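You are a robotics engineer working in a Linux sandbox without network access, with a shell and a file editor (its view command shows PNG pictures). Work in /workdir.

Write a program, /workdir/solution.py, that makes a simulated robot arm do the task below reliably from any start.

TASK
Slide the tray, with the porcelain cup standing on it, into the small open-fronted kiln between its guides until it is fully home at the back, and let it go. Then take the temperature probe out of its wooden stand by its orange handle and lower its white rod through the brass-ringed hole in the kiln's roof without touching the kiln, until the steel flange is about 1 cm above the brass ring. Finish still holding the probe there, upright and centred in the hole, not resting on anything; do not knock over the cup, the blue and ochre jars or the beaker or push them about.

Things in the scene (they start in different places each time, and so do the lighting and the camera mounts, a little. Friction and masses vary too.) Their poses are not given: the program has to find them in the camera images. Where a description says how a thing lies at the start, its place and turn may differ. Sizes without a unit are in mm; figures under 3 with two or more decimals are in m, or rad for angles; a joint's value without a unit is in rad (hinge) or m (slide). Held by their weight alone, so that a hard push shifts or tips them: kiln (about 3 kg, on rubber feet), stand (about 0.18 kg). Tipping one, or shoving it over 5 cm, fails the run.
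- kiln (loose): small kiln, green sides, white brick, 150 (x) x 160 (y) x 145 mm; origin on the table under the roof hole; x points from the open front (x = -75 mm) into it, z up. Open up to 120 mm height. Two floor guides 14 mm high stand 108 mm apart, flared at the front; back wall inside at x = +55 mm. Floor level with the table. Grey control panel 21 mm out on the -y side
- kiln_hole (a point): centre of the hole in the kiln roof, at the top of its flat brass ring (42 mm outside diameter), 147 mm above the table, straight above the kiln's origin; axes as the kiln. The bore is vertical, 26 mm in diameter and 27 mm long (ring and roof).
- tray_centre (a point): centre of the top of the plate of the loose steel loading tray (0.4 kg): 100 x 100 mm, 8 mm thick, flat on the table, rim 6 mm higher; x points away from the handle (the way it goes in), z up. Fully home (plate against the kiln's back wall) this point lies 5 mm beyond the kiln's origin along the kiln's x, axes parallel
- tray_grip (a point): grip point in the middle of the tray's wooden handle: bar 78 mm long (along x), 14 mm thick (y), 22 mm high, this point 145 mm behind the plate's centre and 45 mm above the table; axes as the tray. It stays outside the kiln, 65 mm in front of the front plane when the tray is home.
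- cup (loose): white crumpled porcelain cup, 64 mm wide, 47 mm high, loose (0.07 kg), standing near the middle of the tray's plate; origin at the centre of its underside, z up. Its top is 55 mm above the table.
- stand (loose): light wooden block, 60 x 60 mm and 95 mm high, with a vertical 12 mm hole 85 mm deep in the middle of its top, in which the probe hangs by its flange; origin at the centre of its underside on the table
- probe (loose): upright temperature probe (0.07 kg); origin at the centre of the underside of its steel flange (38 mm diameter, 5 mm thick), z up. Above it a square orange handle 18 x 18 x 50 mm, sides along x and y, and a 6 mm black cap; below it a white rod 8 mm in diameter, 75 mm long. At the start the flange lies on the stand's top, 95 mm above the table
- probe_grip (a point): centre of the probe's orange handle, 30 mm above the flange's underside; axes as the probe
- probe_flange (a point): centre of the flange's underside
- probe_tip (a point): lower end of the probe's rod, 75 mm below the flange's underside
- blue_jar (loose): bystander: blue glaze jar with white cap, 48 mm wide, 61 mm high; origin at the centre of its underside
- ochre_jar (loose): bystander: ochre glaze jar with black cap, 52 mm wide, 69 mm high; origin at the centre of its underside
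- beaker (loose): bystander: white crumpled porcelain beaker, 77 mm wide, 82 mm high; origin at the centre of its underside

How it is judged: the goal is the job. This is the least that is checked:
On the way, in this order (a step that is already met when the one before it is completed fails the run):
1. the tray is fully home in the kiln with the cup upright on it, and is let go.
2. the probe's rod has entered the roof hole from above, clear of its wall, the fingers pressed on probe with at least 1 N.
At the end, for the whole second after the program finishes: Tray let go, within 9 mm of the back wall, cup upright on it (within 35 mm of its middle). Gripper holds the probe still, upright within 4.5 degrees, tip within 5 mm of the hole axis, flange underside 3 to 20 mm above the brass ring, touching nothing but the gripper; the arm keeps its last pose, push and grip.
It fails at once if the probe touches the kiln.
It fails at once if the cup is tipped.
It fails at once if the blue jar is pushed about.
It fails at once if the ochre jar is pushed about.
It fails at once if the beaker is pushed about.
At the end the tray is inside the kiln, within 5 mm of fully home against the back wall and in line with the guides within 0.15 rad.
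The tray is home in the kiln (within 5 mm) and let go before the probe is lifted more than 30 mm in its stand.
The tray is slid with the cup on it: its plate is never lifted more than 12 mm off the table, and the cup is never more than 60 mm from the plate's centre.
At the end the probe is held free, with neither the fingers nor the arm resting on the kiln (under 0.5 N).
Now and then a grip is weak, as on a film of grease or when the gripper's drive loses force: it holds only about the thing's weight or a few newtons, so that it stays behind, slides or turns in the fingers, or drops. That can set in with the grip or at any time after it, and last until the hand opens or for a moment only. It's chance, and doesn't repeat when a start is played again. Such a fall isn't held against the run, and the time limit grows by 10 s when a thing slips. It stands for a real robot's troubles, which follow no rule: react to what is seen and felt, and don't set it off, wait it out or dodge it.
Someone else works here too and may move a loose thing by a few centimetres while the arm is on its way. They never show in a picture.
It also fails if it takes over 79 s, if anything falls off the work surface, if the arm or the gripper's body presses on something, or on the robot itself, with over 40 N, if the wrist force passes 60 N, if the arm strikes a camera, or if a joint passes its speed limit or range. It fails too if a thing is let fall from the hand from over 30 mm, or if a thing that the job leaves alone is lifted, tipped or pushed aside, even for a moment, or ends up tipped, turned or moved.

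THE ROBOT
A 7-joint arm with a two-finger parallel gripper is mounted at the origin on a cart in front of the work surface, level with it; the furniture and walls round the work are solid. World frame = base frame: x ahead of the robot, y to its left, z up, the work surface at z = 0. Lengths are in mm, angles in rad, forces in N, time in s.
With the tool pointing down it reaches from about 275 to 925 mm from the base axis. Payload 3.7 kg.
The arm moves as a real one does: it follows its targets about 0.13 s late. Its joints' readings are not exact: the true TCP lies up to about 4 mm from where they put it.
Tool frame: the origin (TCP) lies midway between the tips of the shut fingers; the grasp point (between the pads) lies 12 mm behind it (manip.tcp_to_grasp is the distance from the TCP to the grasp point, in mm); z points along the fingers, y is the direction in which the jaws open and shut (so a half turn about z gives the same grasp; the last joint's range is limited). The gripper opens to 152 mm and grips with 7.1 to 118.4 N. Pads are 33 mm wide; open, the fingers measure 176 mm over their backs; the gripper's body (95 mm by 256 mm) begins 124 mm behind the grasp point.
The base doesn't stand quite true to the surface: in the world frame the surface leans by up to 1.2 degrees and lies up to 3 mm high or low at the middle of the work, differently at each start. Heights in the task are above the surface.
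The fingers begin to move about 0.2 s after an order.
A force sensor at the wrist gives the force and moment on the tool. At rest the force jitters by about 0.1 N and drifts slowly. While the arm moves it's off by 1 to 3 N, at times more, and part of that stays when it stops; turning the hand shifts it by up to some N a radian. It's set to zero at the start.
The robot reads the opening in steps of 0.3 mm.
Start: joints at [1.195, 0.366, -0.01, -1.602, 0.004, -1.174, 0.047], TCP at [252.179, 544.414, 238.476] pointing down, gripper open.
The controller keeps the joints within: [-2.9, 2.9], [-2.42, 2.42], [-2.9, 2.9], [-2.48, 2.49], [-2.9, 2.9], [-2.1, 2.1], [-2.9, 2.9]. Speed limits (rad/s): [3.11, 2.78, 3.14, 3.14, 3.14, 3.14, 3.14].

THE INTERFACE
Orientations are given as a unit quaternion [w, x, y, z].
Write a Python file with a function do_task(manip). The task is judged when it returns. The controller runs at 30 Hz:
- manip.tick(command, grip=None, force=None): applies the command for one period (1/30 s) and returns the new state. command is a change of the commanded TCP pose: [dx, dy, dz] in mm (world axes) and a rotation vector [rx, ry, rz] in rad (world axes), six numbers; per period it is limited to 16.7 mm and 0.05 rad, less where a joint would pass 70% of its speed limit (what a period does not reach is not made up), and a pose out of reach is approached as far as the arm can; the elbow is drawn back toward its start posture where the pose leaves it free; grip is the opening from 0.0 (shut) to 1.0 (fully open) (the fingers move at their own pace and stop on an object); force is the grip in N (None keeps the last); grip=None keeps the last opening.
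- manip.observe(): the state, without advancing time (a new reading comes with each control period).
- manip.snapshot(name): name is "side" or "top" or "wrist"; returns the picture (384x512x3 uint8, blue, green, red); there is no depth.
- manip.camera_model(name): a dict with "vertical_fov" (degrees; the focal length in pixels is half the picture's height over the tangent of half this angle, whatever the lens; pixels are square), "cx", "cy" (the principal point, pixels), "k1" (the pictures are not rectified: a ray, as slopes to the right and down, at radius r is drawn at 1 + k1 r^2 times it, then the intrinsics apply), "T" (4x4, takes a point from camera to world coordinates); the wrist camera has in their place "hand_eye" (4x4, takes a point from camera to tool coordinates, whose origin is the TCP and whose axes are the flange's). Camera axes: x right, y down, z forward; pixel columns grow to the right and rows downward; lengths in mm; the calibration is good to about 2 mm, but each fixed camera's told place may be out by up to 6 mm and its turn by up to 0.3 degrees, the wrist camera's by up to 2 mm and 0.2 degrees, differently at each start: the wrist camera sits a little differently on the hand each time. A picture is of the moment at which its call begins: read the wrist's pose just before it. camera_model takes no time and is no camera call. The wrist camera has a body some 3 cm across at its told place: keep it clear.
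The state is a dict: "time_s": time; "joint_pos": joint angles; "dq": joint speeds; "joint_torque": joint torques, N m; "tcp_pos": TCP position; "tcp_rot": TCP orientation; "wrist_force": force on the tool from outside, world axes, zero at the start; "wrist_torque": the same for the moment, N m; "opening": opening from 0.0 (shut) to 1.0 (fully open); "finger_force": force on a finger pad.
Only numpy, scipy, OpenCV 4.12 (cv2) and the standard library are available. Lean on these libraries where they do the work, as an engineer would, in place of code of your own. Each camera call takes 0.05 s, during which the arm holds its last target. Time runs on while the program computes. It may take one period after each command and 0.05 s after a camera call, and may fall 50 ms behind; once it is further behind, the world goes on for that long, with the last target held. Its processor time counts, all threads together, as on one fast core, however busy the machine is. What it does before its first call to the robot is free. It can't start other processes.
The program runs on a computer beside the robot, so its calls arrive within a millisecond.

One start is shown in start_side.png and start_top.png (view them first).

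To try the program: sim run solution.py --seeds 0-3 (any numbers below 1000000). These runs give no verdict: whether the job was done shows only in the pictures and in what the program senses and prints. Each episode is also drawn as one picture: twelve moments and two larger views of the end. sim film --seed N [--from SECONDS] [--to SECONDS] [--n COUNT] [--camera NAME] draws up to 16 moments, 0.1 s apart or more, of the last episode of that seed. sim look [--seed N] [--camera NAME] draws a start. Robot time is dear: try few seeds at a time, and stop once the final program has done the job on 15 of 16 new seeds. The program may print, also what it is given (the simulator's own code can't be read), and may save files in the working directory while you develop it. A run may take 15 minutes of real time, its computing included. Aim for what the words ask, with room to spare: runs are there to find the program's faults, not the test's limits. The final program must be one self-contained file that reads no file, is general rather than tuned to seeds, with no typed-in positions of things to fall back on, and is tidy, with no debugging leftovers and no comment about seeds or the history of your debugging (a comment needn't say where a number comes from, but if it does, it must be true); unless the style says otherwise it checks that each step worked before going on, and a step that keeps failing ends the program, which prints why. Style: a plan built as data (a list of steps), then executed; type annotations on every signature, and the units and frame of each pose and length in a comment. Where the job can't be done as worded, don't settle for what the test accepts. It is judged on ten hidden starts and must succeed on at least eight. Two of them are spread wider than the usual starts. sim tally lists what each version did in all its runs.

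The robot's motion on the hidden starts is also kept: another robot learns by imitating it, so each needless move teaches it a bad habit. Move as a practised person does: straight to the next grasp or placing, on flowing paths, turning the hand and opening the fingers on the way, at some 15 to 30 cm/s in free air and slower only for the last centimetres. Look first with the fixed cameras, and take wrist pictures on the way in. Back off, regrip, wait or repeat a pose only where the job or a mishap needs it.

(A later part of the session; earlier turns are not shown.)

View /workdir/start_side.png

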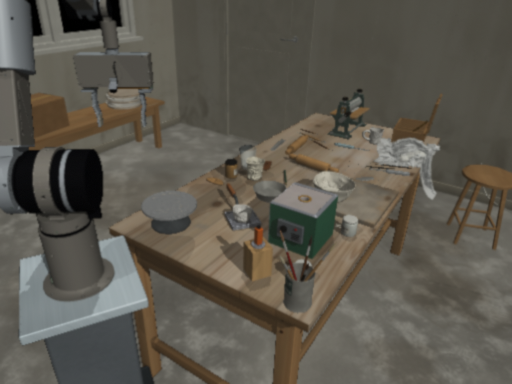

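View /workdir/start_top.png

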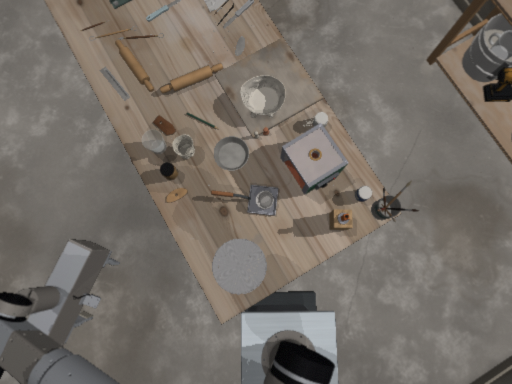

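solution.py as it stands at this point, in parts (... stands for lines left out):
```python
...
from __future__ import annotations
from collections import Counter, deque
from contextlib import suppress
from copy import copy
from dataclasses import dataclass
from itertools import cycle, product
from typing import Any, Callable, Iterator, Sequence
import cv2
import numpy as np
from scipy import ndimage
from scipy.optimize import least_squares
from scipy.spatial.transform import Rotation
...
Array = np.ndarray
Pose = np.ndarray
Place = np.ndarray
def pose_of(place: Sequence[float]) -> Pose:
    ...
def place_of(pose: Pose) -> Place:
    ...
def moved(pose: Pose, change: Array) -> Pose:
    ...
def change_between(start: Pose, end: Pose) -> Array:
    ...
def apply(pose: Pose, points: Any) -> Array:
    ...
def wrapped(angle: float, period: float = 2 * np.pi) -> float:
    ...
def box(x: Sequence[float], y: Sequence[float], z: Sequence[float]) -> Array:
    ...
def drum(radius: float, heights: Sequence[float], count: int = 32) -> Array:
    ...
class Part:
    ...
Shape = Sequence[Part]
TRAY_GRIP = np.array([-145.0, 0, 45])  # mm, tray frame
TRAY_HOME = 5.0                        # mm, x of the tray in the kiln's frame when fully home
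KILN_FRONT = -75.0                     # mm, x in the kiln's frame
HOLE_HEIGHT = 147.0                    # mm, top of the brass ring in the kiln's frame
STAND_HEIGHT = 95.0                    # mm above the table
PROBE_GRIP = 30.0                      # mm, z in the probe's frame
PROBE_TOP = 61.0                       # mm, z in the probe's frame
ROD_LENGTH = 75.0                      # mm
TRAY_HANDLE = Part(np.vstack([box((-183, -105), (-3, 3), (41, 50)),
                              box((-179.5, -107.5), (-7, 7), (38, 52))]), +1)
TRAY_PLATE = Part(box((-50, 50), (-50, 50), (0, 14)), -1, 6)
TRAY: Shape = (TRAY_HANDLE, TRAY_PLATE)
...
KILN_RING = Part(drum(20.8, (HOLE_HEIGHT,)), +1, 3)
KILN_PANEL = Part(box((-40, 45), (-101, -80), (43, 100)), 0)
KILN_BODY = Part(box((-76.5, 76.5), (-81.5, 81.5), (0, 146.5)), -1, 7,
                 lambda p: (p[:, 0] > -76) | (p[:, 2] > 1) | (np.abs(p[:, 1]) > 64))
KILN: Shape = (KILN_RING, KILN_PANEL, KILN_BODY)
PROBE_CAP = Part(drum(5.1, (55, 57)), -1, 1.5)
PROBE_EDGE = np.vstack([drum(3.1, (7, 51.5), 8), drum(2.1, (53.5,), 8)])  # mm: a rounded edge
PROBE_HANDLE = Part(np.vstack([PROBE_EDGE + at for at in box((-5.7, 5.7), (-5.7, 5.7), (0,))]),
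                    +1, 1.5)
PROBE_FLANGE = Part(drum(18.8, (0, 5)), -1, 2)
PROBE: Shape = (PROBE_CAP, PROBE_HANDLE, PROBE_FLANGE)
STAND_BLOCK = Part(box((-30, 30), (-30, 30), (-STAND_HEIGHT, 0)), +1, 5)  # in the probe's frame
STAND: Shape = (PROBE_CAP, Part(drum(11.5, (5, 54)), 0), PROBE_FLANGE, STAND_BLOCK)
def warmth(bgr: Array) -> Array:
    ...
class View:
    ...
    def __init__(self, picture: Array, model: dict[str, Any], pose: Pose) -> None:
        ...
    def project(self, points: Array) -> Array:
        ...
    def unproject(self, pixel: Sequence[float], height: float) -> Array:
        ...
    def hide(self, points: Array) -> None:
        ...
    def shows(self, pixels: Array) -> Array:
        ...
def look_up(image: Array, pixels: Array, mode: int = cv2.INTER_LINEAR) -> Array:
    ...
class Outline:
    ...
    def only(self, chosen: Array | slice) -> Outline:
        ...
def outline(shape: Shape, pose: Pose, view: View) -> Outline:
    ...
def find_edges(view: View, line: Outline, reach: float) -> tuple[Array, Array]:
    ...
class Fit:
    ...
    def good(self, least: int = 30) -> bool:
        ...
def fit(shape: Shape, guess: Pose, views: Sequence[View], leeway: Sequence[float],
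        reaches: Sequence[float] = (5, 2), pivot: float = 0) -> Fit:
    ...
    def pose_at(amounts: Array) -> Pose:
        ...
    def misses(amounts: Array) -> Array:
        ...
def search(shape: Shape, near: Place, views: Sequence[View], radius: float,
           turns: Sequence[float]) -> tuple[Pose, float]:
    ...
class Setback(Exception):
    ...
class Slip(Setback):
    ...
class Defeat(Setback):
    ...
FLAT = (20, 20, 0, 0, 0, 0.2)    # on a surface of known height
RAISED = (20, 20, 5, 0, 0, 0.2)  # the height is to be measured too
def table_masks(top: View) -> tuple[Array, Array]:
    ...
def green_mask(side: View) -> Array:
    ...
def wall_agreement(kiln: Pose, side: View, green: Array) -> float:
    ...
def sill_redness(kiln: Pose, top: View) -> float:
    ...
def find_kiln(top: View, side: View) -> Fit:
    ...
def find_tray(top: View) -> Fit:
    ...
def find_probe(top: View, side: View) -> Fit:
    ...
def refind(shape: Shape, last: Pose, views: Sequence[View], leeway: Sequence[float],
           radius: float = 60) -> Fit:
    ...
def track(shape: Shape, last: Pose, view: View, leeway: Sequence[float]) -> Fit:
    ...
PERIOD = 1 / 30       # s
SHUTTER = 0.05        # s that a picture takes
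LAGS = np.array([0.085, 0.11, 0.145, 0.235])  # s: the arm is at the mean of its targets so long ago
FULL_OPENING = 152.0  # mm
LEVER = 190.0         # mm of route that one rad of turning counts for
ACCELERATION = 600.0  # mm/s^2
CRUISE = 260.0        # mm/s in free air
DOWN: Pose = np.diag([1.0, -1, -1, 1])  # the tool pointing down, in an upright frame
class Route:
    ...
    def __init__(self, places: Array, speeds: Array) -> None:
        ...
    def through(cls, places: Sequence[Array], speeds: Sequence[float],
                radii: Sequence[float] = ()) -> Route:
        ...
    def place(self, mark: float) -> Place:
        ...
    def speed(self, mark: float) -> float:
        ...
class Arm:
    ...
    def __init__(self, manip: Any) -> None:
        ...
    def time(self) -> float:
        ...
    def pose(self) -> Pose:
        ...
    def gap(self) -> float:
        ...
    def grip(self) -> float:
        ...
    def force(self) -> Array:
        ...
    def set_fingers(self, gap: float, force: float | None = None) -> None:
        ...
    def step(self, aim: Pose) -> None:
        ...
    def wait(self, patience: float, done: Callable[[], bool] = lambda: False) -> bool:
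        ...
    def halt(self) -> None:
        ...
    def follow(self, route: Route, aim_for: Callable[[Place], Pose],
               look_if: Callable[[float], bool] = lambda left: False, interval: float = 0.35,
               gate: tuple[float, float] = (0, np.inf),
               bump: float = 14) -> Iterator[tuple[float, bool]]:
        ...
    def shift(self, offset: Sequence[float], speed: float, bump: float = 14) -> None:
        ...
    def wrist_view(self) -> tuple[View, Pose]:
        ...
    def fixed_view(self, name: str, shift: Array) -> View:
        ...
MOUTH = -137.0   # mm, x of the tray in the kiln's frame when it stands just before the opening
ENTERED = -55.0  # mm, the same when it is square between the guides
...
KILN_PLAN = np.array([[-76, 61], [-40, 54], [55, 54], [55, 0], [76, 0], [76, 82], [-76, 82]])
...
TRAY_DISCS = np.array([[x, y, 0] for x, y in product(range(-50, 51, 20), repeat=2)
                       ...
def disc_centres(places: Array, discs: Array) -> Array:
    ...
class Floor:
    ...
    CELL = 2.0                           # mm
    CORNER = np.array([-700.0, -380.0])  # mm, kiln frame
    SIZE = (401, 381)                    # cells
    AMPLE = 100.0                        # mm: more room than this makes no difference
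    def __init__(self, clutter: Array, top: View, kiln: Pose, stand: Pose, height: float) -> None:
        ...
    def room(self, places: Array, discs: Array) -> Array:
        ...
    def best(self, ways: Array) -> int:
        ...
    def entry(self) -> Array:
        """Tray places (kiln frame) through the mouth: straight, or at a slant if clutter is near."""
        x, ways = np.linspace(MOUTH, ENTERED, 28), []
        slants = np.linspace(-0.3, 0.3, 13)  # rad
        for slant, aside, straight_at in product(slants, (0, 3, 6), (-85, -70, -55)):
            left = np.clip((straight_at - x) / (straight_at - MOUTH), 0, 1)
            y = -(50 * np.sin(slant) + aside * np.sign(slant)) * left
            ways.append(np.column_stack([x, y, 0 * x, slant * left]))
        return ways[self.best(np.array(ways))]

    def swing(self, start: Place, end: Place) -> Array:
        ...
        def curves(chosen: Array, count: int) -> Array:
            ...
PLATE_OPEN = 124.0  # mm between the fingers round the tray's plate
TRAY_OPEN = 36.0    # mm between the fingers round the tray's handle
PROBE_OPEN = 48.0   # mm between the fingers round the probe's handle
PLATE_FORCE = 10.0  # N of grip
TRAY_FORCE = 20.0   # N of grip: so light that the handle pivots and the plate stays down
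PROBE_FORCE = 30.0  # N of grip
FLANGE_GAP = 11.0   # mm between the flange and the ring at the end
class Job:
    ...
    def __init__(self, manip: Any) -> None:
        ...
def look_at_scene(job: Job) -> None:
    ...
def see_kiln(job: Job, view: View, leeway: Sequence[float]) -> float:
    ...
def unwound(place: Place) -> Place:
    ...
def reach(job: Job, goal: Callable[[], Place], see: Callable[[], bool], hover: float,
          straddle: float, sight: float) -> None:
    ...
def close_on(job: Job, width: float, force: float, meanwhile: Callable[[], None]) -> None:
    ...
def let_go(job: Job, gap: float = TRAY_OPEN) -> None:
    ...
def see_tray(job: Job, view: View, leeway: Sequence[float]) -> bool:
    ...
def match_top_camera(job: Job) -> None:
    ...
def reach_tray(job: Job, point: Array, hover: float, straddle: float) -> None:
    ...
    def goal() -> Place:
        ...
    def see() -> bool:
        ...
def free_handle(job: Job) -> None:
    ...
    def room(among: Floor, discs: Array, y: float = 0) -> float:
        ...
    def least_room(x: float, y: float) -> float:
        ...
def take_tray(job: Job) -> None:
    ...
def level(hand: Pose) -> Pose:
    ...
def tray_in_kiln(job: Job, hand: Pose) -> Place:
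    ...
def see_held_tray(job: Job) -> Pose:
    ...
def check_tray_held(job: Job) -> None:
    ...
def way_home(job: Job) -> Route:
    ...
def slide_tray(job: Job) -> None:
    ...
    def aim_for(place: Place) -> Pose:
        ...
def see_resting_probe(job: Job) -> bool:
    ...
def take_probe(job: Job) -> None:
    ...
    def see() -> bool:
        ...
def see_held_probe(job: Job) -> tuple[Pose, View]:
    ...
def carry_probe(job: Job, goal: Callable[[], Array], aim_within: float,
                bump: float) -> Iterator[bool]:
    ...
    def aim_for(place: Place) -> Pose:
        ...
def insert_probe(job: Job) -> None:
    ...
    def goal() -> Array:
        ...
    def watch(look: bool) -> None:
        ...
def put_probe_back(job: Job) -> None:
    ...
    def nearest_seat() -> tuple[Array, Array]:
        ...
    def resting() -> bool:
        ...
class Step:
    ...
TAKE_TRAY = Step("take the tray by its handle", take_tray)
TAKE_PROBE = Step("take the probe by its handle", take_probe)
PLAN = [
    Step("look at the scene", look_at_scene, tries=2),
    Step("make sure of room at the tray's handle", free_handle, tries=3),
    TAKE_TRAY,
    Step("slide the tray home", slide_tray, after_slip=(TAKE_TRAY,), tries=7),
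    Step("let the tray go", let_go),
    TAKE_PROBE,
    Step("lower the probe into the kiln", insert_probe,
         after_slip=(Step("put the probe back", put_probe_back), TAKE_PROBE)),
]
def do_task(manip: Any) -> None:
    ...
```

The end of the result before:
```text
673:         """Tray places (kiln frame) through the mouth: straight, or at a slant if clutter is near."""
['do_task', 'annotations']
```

```bash
cd /workdir && sed -i 's/through the mouth: straight, or at a slant if clutter is near\./through the mouth: straight, or slanted if clutter is near./' solution.py && md5sum solution.py && sim run solution.py --seeds 300-305 | grep -v 'done$'
```

```text
e398b0bc668adc3fbfa0b62d542acb47  solution.py
seed 300: ran (14.22 s, 0.11 s of it while the program computed)
  peaks (forces smoothed over 0.04 s; joint_speed as a share of its limit): {'wrist_N': 8.38, 'joint_speed': 0.28}; upsets: ['kiln was moved 15 mm at 5.3 s']
  printed:
      5.4 s  slide the tray home: the kiln has been moved
     12.9 s  tip 1.0 mm off the axis, flange 12.2 mm above the ring, lean 0.1 degrees
seed 301: ran (13.92 s, 0.1 s of it while the program computed)
  peaks (forces smoothed over 0.04 s; joint_speed as a share of its limit): {'wrist_N': 9.42, 'joint_speed': 0.4}; upsets: ['kiln was moved 23 mm at 5.1 s']
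  printed:
      5.5 s  slide the tray home: the kiln has been moved
     12.6 s  tip 0.1 mm off the axis, flange 12.3 mm above the ring, lean 0.1 degrees
seed 302: ran (15.71 s, 0.11 s of it while the program computed)
  peaks (forces smoothed over 0.04 s; joint_speed as a share of its limit): {'wrist_N': 12.77, 'joint_speed': 0.53}; upsets: ['kiln was moved 35 mm at 4.8 s']
  printed:
      4.9 s  slide the tray home: the kiln has been moved
      5.7 s  slide the tray home: the tray has stopped 125 mm short of the back wall
     14.4 s  tip 0.3 mm off the axis, flange 12.5 mm above the ring, lean 0.1 degrees
seed 303: ran (14.34 s, 0.09 s of it while the program computed)
  peaks (forces smoothed over 0.04 s; joint_speed as a share of its limit): {'wrist_N': 8.74, 'joint_speed': 0.27}
  printed:
     13.0 s  tip 0.3 mm off the axis, flange 11.4 mm above the ring, lean 0.1 degrees
seed 304: ran (15.3 s, 0.12 s of it while the program computed)
  peaks (forces smoothed over 0.04 s; joint_speed as a share of its limit): {'wrist_N': 10.27, 'joint_speed': 0.44}
  printed:
     13.9 s  tip 0.6 mm off the axis, flange 12.4 mm above the ring, lean 0.1 degrees
seed 305: ran (14.73 s, 0.1 s of it while the program computed)
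  peaks (forces smoothed over 0.04 s; joint_speed as a share of its limit): {'wrist_N': 8.53, 'joint_speed': 0.38}; upsets: ['kiln was moved 32 mm at 4.6 s']
  printed:
      4.9 s  slide the tray home: the kiln has been moved
     13.4 s  tip 0.7 mm off the axis, flange 13.0 mm above the ring, lean 0.2 degrees
seed 300 drawn, picture: /workdir/pics/film_57_300.png
seed 301 drawn, picture: /workdir/pics/film_57_301.png
seed 302 drawn, picture: /workdir/pics/film_57_302.png
seed 303 drawn, picture: /workdir/pics/film_57_303.png
seed 304 drawn, picture: /workdir/pics/film_57_304.png
seed 305 drawn, picture: /workdir/pics/film_57_305.png
6 run
```

```bash
cd /workdir && sim film --seed 302 --from 4.2 --to 8.6 --n 12 --camera wrist; sim run solution.py --seeds 306-310 | grep -v 'done$'
```

View /workdir/pics/film_57_302.png

```text
picture: /workdir/pics/part_0_302.png
seed 306: ran (15.86 s, 0.14 s of it while the program computed)
  peaks (forces smoothed over 0.04 s; joint_speed as a share of its limit): {'wrist_N': 11.2, 'joint_speed': 0.38}; upsets: ['kiln was moved 31 mm at 5.1 s']
  printed:
      6.1 s  slide the tray home: the tray has stopped 126 mm short of the back wall
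     14.5 s  tip 0.1 mm off the axis, flange 12.2 mm above the ring, lean 0.1 degrees
seed 307: ran (14.56 s, 0.07 s of it while the program computed)
  peaks (forces smoothed over 0.04 s; joint_speed as a share of its limit): {'wrist_N': 9.08, 'joint_speed': 0.28}
  printed:
     13.2 s  tip 1.0 mm off the axis, flange 10.8 mm above the ring, lean 0.1 degrees
seed 308: ran (19.3 s, 0.1 s of it while the program computed)
  peaks (forces smoothed over 0.04 s; joint_speed as a share of its limit): {'wrist_N': 15.84, 'joint_speed': 0.36}; upsets: ['kiln was moved 21 mm at 3.1 s']
  printed:
      8.1 s  slide the tray home: the fingers have lost their hold on the handle
     17.9 s  tip 0.5 mm off the axis, flange 12.1 mm above the ring, lean 0.1 degrees
seed 309: ran (14.56 s, 0.14 s of it while the program computed)
  peaks (forces smoothed over 0.04 s; joint_speed as a share of its limit): {'wrist_N': 9.15, 'joint_speed': 0.3}
  printed:
     13.2 s  tip 0.4 mm off the axis, flange 12.1 mm above the ring, lean 0.3 degrees
seed 310: ran (14.88 s, 0.1 s of it while the program computed)
  peaks (forces smoothed over 0.04 s; joint_speed as a share of its limit): {'wrist_N': 10.06, 'joint_speed': 0.44}
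  printed:
     13.5 s  tip 1.0 mm off the axis, flange 10.4 mm above the ring, lean 0.2 degrees
seed 306 drawn, picture: /workdir/pics/film_62_306.png
seed 307 drawn, picture: /workdir/pics/film_62_307.png
seed 308 drawn, picture: /workdir/pics/film_62_308.png
seed 309 drawn, picture: /workdir/pics/film_62_309.png
seed 310 drawn, picture: /workdir/pics/film_62_310.png
5 run
```

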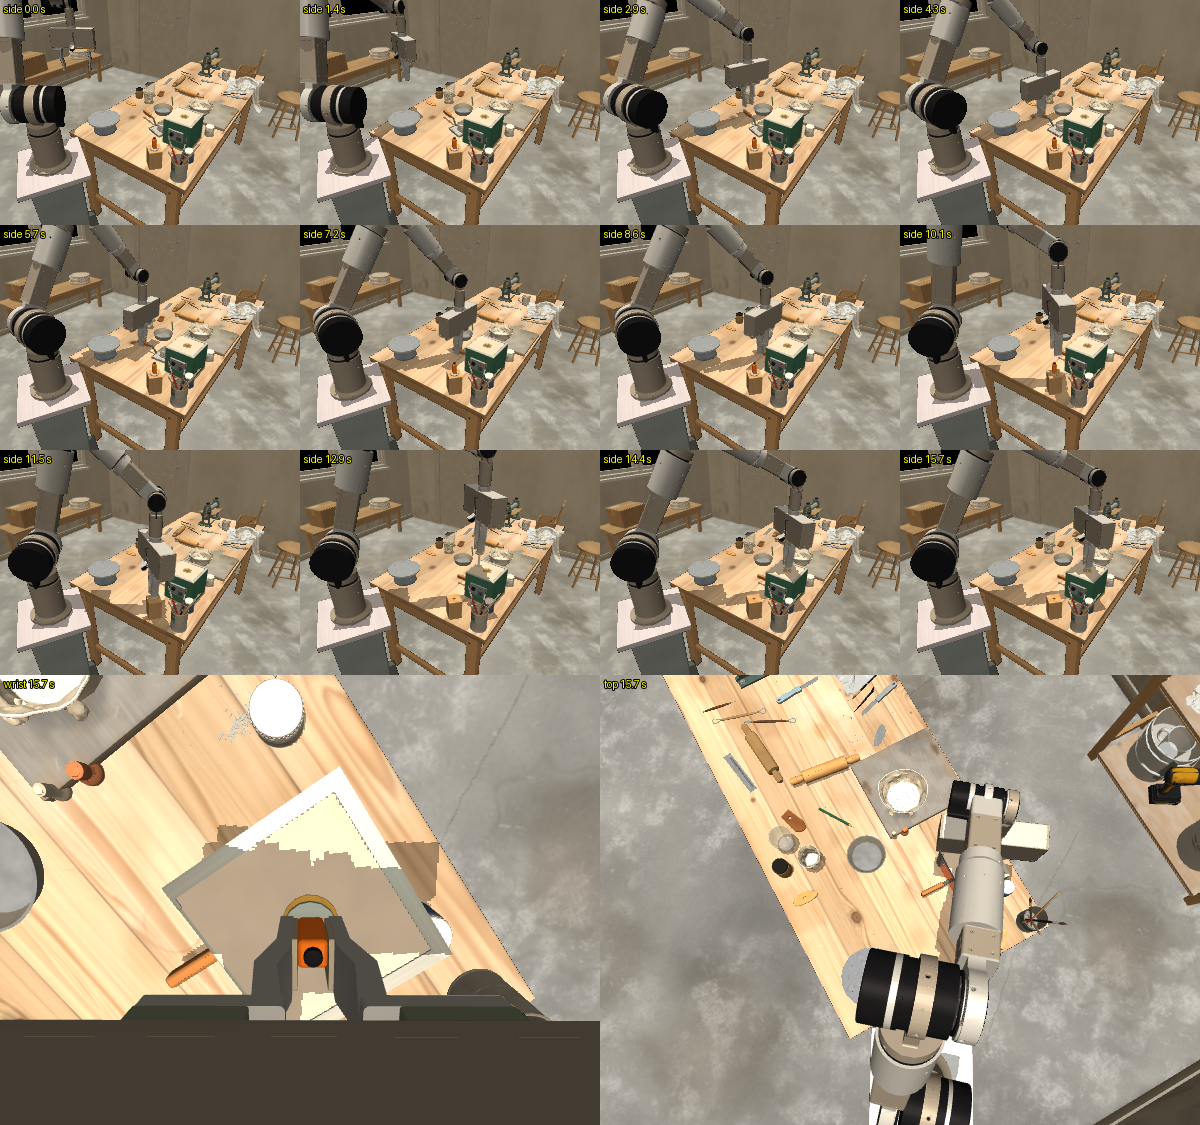

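View /workdir/pics/part_0_302.png

```bash
cd /workdir && sim film --seed 308 --from 5 --to 11.6 --n 12 --camera wrist; sim run solution.py --seeds 311-315 | grep -v 'done$'
```

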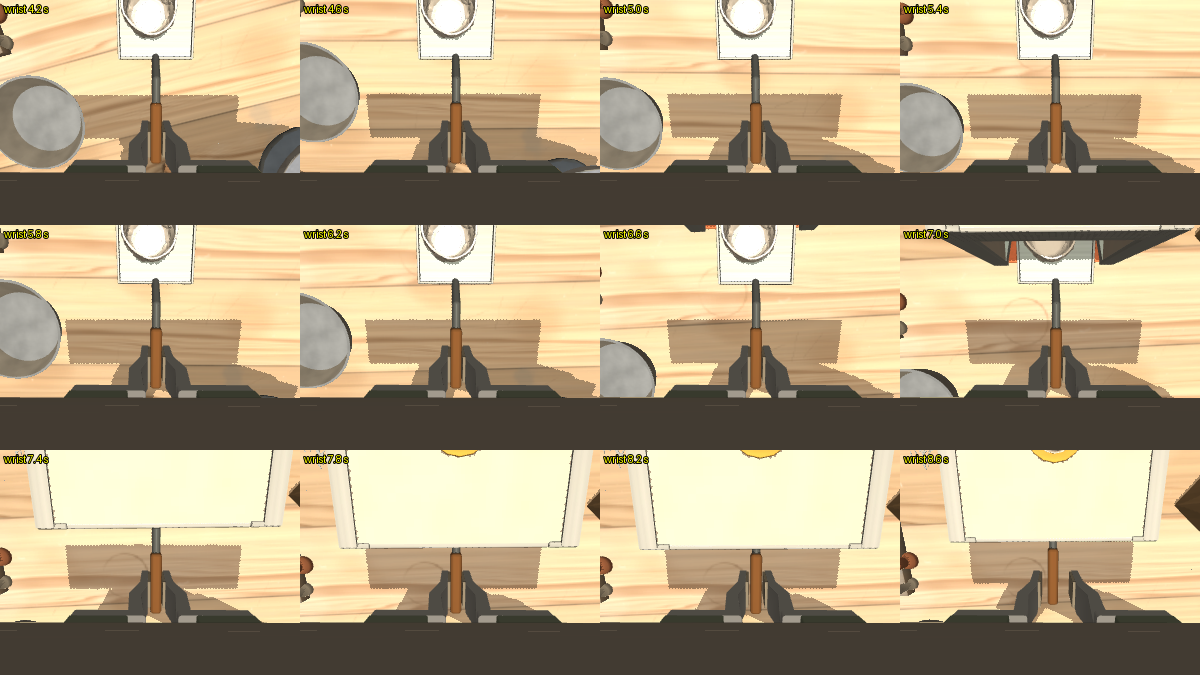

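```text
picture: /workdir/pics/part_1_308.png
seed 311: ran (14.74 s, 0.09 s of it while the program computed)
  peaks (forces smoothed over 0.04 s; joint_speed as a share of its limit): {'wrist_N': 8.75, 'joint_speed': 0.28}
  printed:
     13.4 s  tip 1.2 mm off the axis, flange 11.3 mm above the ring, lean 0.1 degrees
seed 312: ran (18.93 s, 0.12 s of it while the program computed)
  peaks (forces smoothed over 0.04 s; joint_speed as a share of its limit): {'wrist_N': 18.34, 'joint_speed': 0.23}
  printed:
     17.6 s  tip 1.1 mm off the axis, flange 11.2 mm above the ring, lean 0.1 degrees
seed 313: ran (14.83 s, 0.08 s of it while the program computed)
  peaks (forces smoothed over 0.04 s; joint_speed as a share of its limit): {'wrist_N': 12.95, 'joint_speed': 0.31}; upsets: ['kiln was moved 16 mm at 4.8 s']
  printed:
      4.9 s  slide the tray home: the kiln has been moved
     13.5 s  tip 1.0 mm off the axis, flange 12.0 mm above the ring, lean 0.1 degrees
seed 314: ran (16.77 s, 0.11 s of it while the program computed)
  peaks (forces smoothed over 0.04 s; joint_speed as a share of its limit): {'wrist_N': 11.65, 'joint_speed': 0.35}; upsets: ['kiln was moved 18 mm at 5.7 s']
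  printed:
      5.9 s  slide the tray home: the kiln has been moved
     10.2 s  lower the probe into the kiln: the grip has fallen to 4 N
     15.4 s  tip 0.3 mm off the axis, flange 11.7 mm above the ring, lean 0.2 degrees
seed 315: ran (15.07 s, 0.08 s of it while the program computed)
  peaks (forces smoothed over 0.04 s; joint_speed as a share of its limit): {'wrist_N': 9.03, 'joint_speed': 0.31}
  printed:
     13.7 s  tip 1.0 mm off the axis, flange 10.9 mm above the ring, lean 0.2 degrees
seed 311 drawn, picture: /workdir/pics/film_67_311.png
seed 312 drawn, picture: /workdir/pics/film_67_312.png
seed 313 drawn, picture: /workdir/pics/film_67_313.png
seed 314 drawn, picture: /workdir/pics/film_67_314.png
seed 315 drawn, picture: /workdir/pics/film_67_315.png
5 run
```

```bash
cd /workdir && python - <<'E'
import cv2,glob,numpy as np
ims=[]
for s in range(300,316):
    f=glob.glob('pics/film_*_%d.png'%s)[0];im=cv2.imread(f);a=im[675:1025,100:550].copy();cv2.putText(a,str(s),(5,345),0,.8,(0,255,0),2);ims.append(a)
cv2.imwrite('m.png',np.vstack([np.hstack(ims[i:i+4]) for i in range(0,16,4)]))
E
sim film --seed 312 --from 2 --to 10 --n 12 --camera wrist; sim tally; md5sum solution.py
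```

View /workdir/m.png

View /workdir/pics/part_1_308.png

View /workdir/pics/part_2_312.png

```text
picture: /workdir/pics/part_2_312.png
versions 1-4: 20 runs
version 5, dev.py: 6 runs, on seeds 2-7; peak wrist force 30 N, highest fall 0 mm, largest shift of a thing to be left alone 0 mm
version 6, dev.py: 2 runs, on seeds 2,4; peak wrist force 38 N, highest fall 0 mm, largest shift of a thing to be left alone 0 mm
version 7, dev.py: 8 runs, on seeds 4,8-14; peak wrist force 24 N, highest fall 0 mm, largest shift of a thing to be left alone 0 mm
version 8, dev.py: 3 runs, on seeds 139,172,199; peak wrist force 24 N, highest fall 0 mm, largest shift of a thing to be left alone 0 mm
version 9, dev.py: 3 runs, on seeds 107,139,172; peak wrist force 111 N, highest fall 0 mm, largest shift of a thing to be left alone 0 mm
version 10, dev.py: 2 runs, on seeds 107,134; peak wrist force 20 N, highest fall 0 mm, largest shift of a thing to be left alone 0 mm
version 11, dev.py: 3 runs, on seeds 20-22; peak wrist force 16 N, highest fall 0 mm, largest shift of a thing to be left alone 0 mm
version 12, dev.py: 1 runs, on seeds 23; peak wrist force 15 N, highest fall 4 mm, largest shift of a thing to be left alone 0 mm
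version 13, dev.py: 1 runs, on seeds 24; peak wrist force 12 N, highest fall 8 mm, largest shift of a thing to be left alone 0 mm
version 14, dev.py: 1 runs, on seeds 25; peak wrist force 11 N, highest fall 4 mm, largest shift of a thing to be left alone 0 mm
version 15, dev.py: 1 runs, on seeds 26; peak wrist force 12 N, highest fall 92 mm, largest shift of a thing to be left alone 0 mm
version 16, solution.py as it stands: 16 runs, on seeds 300-315; peak wrist force 18 N, highest fall 0 mm, largest shift of a thing to be left alone 0 mm
e398b0bc668adc3fbfa0b62d542acb47  solution.py
```

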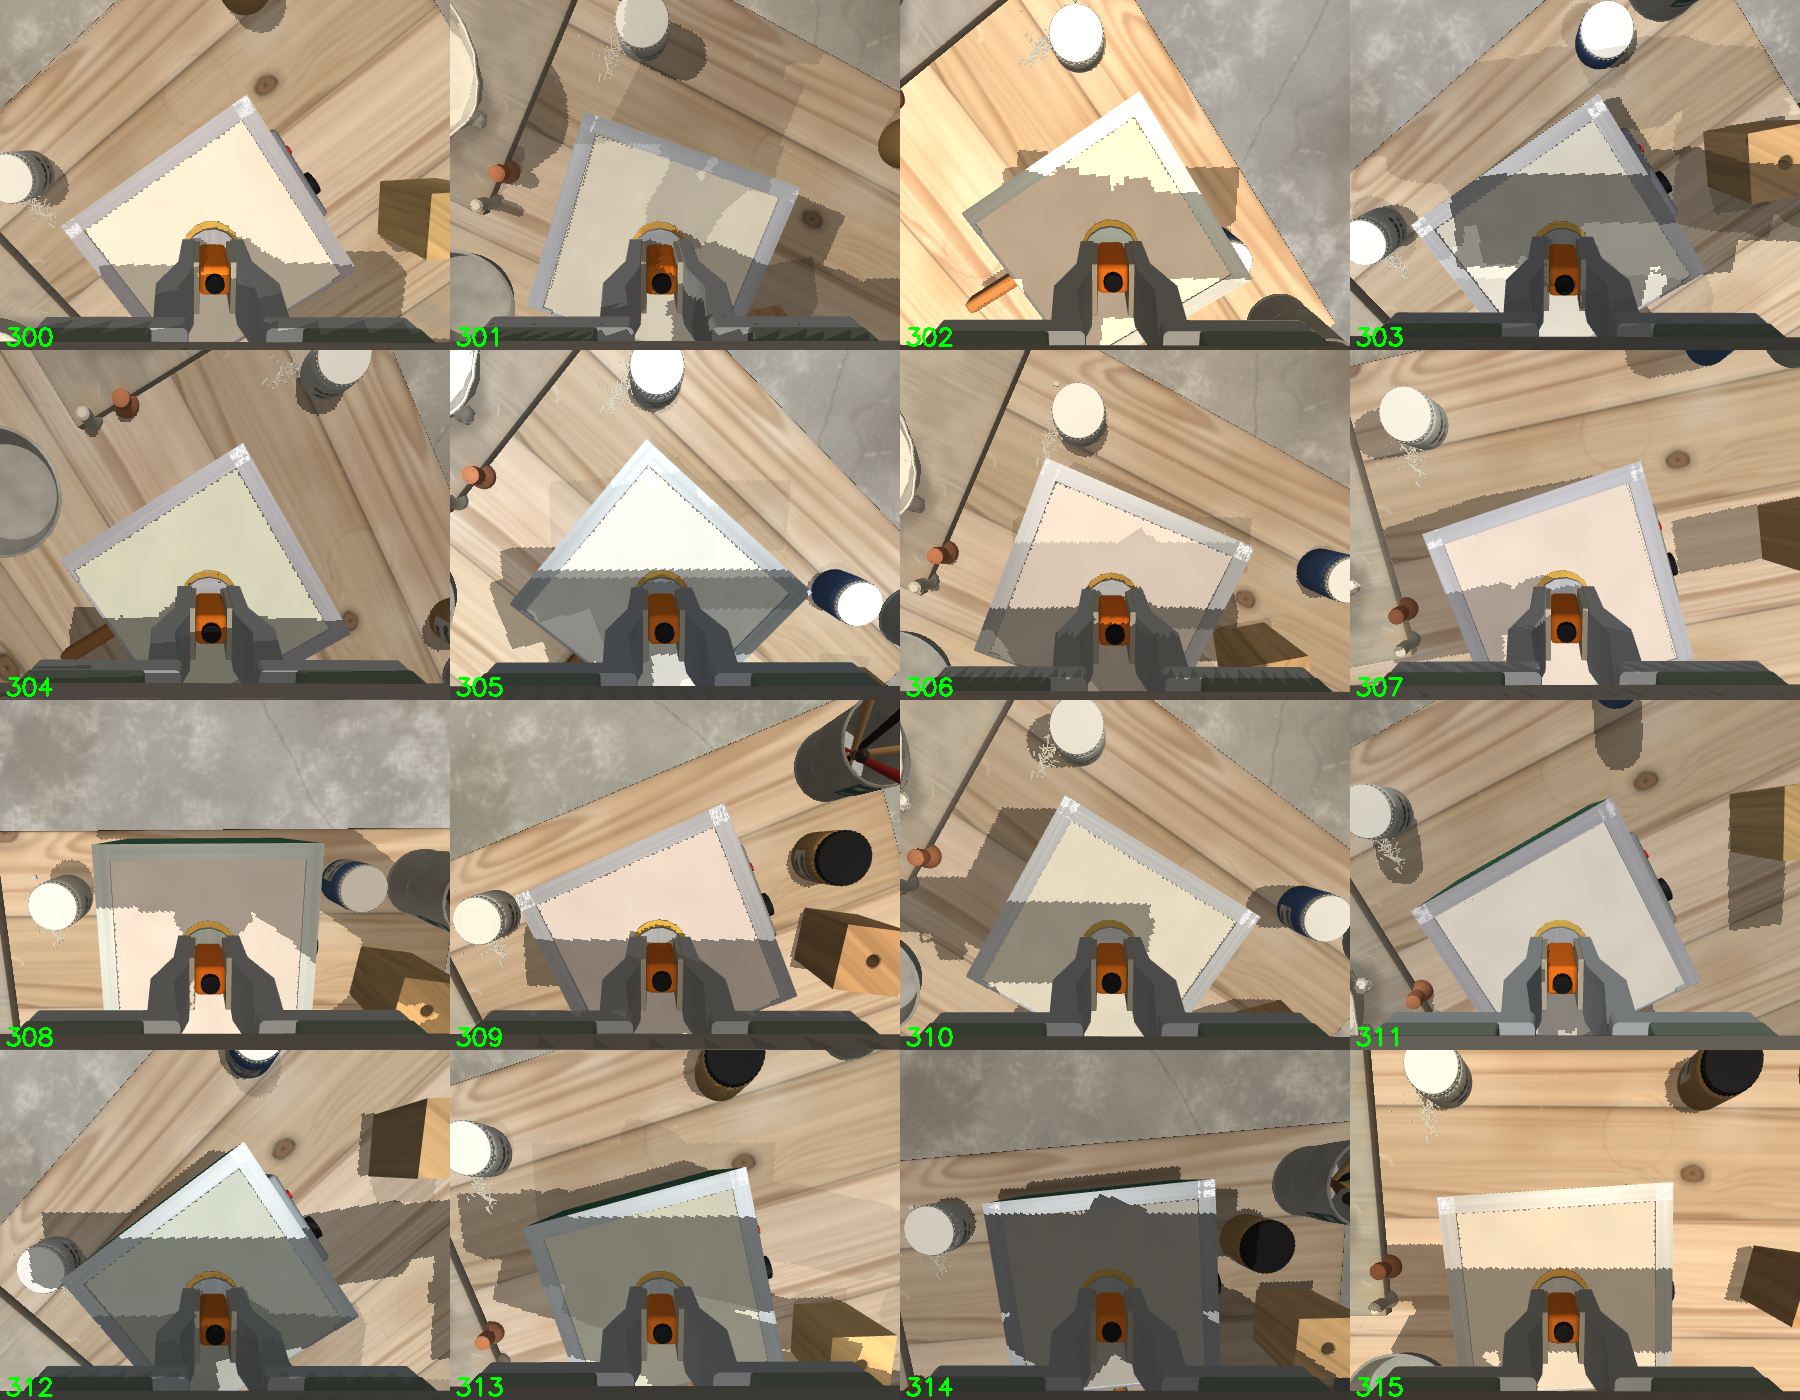

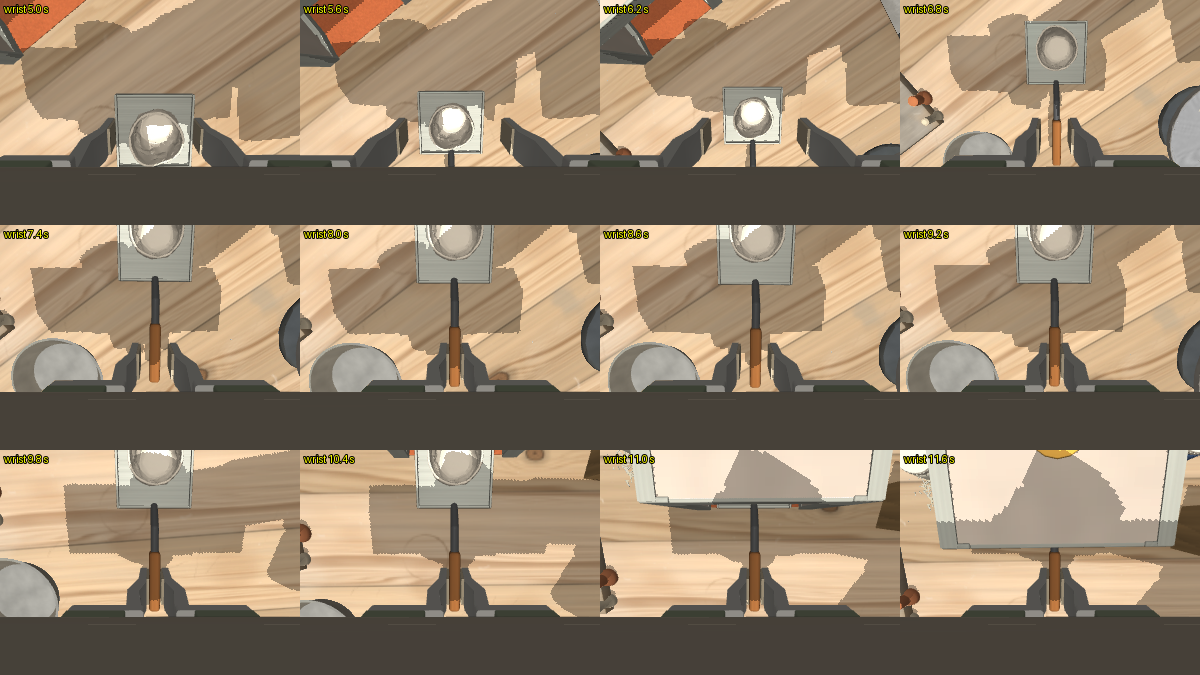

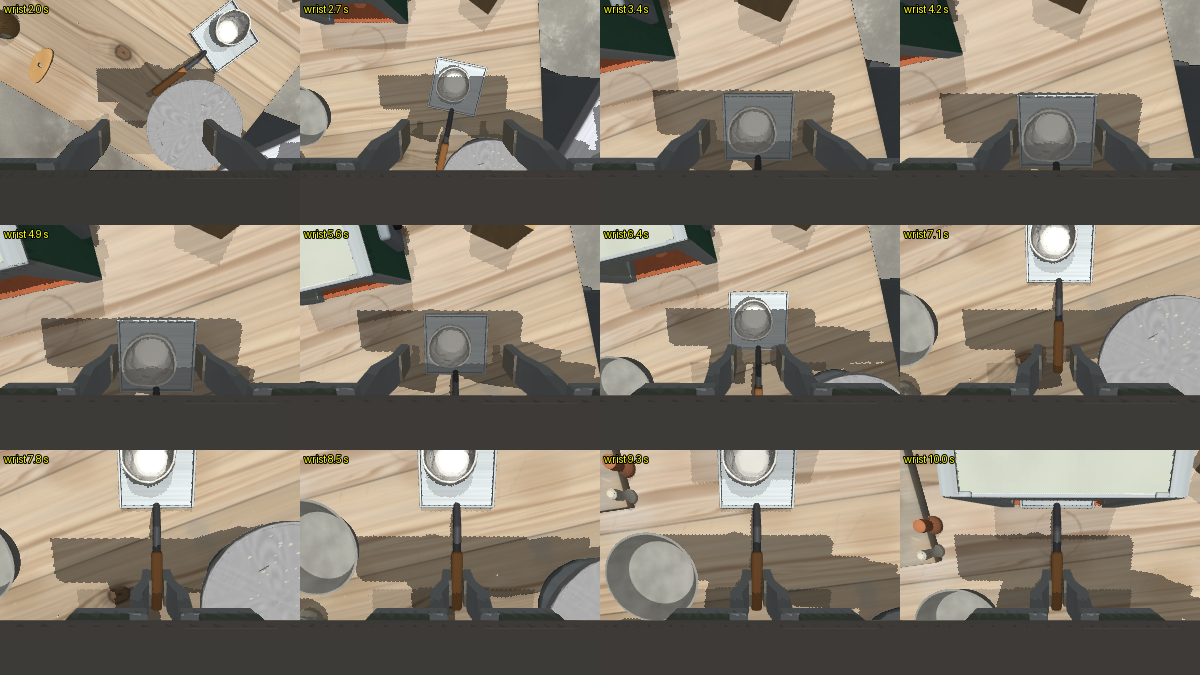

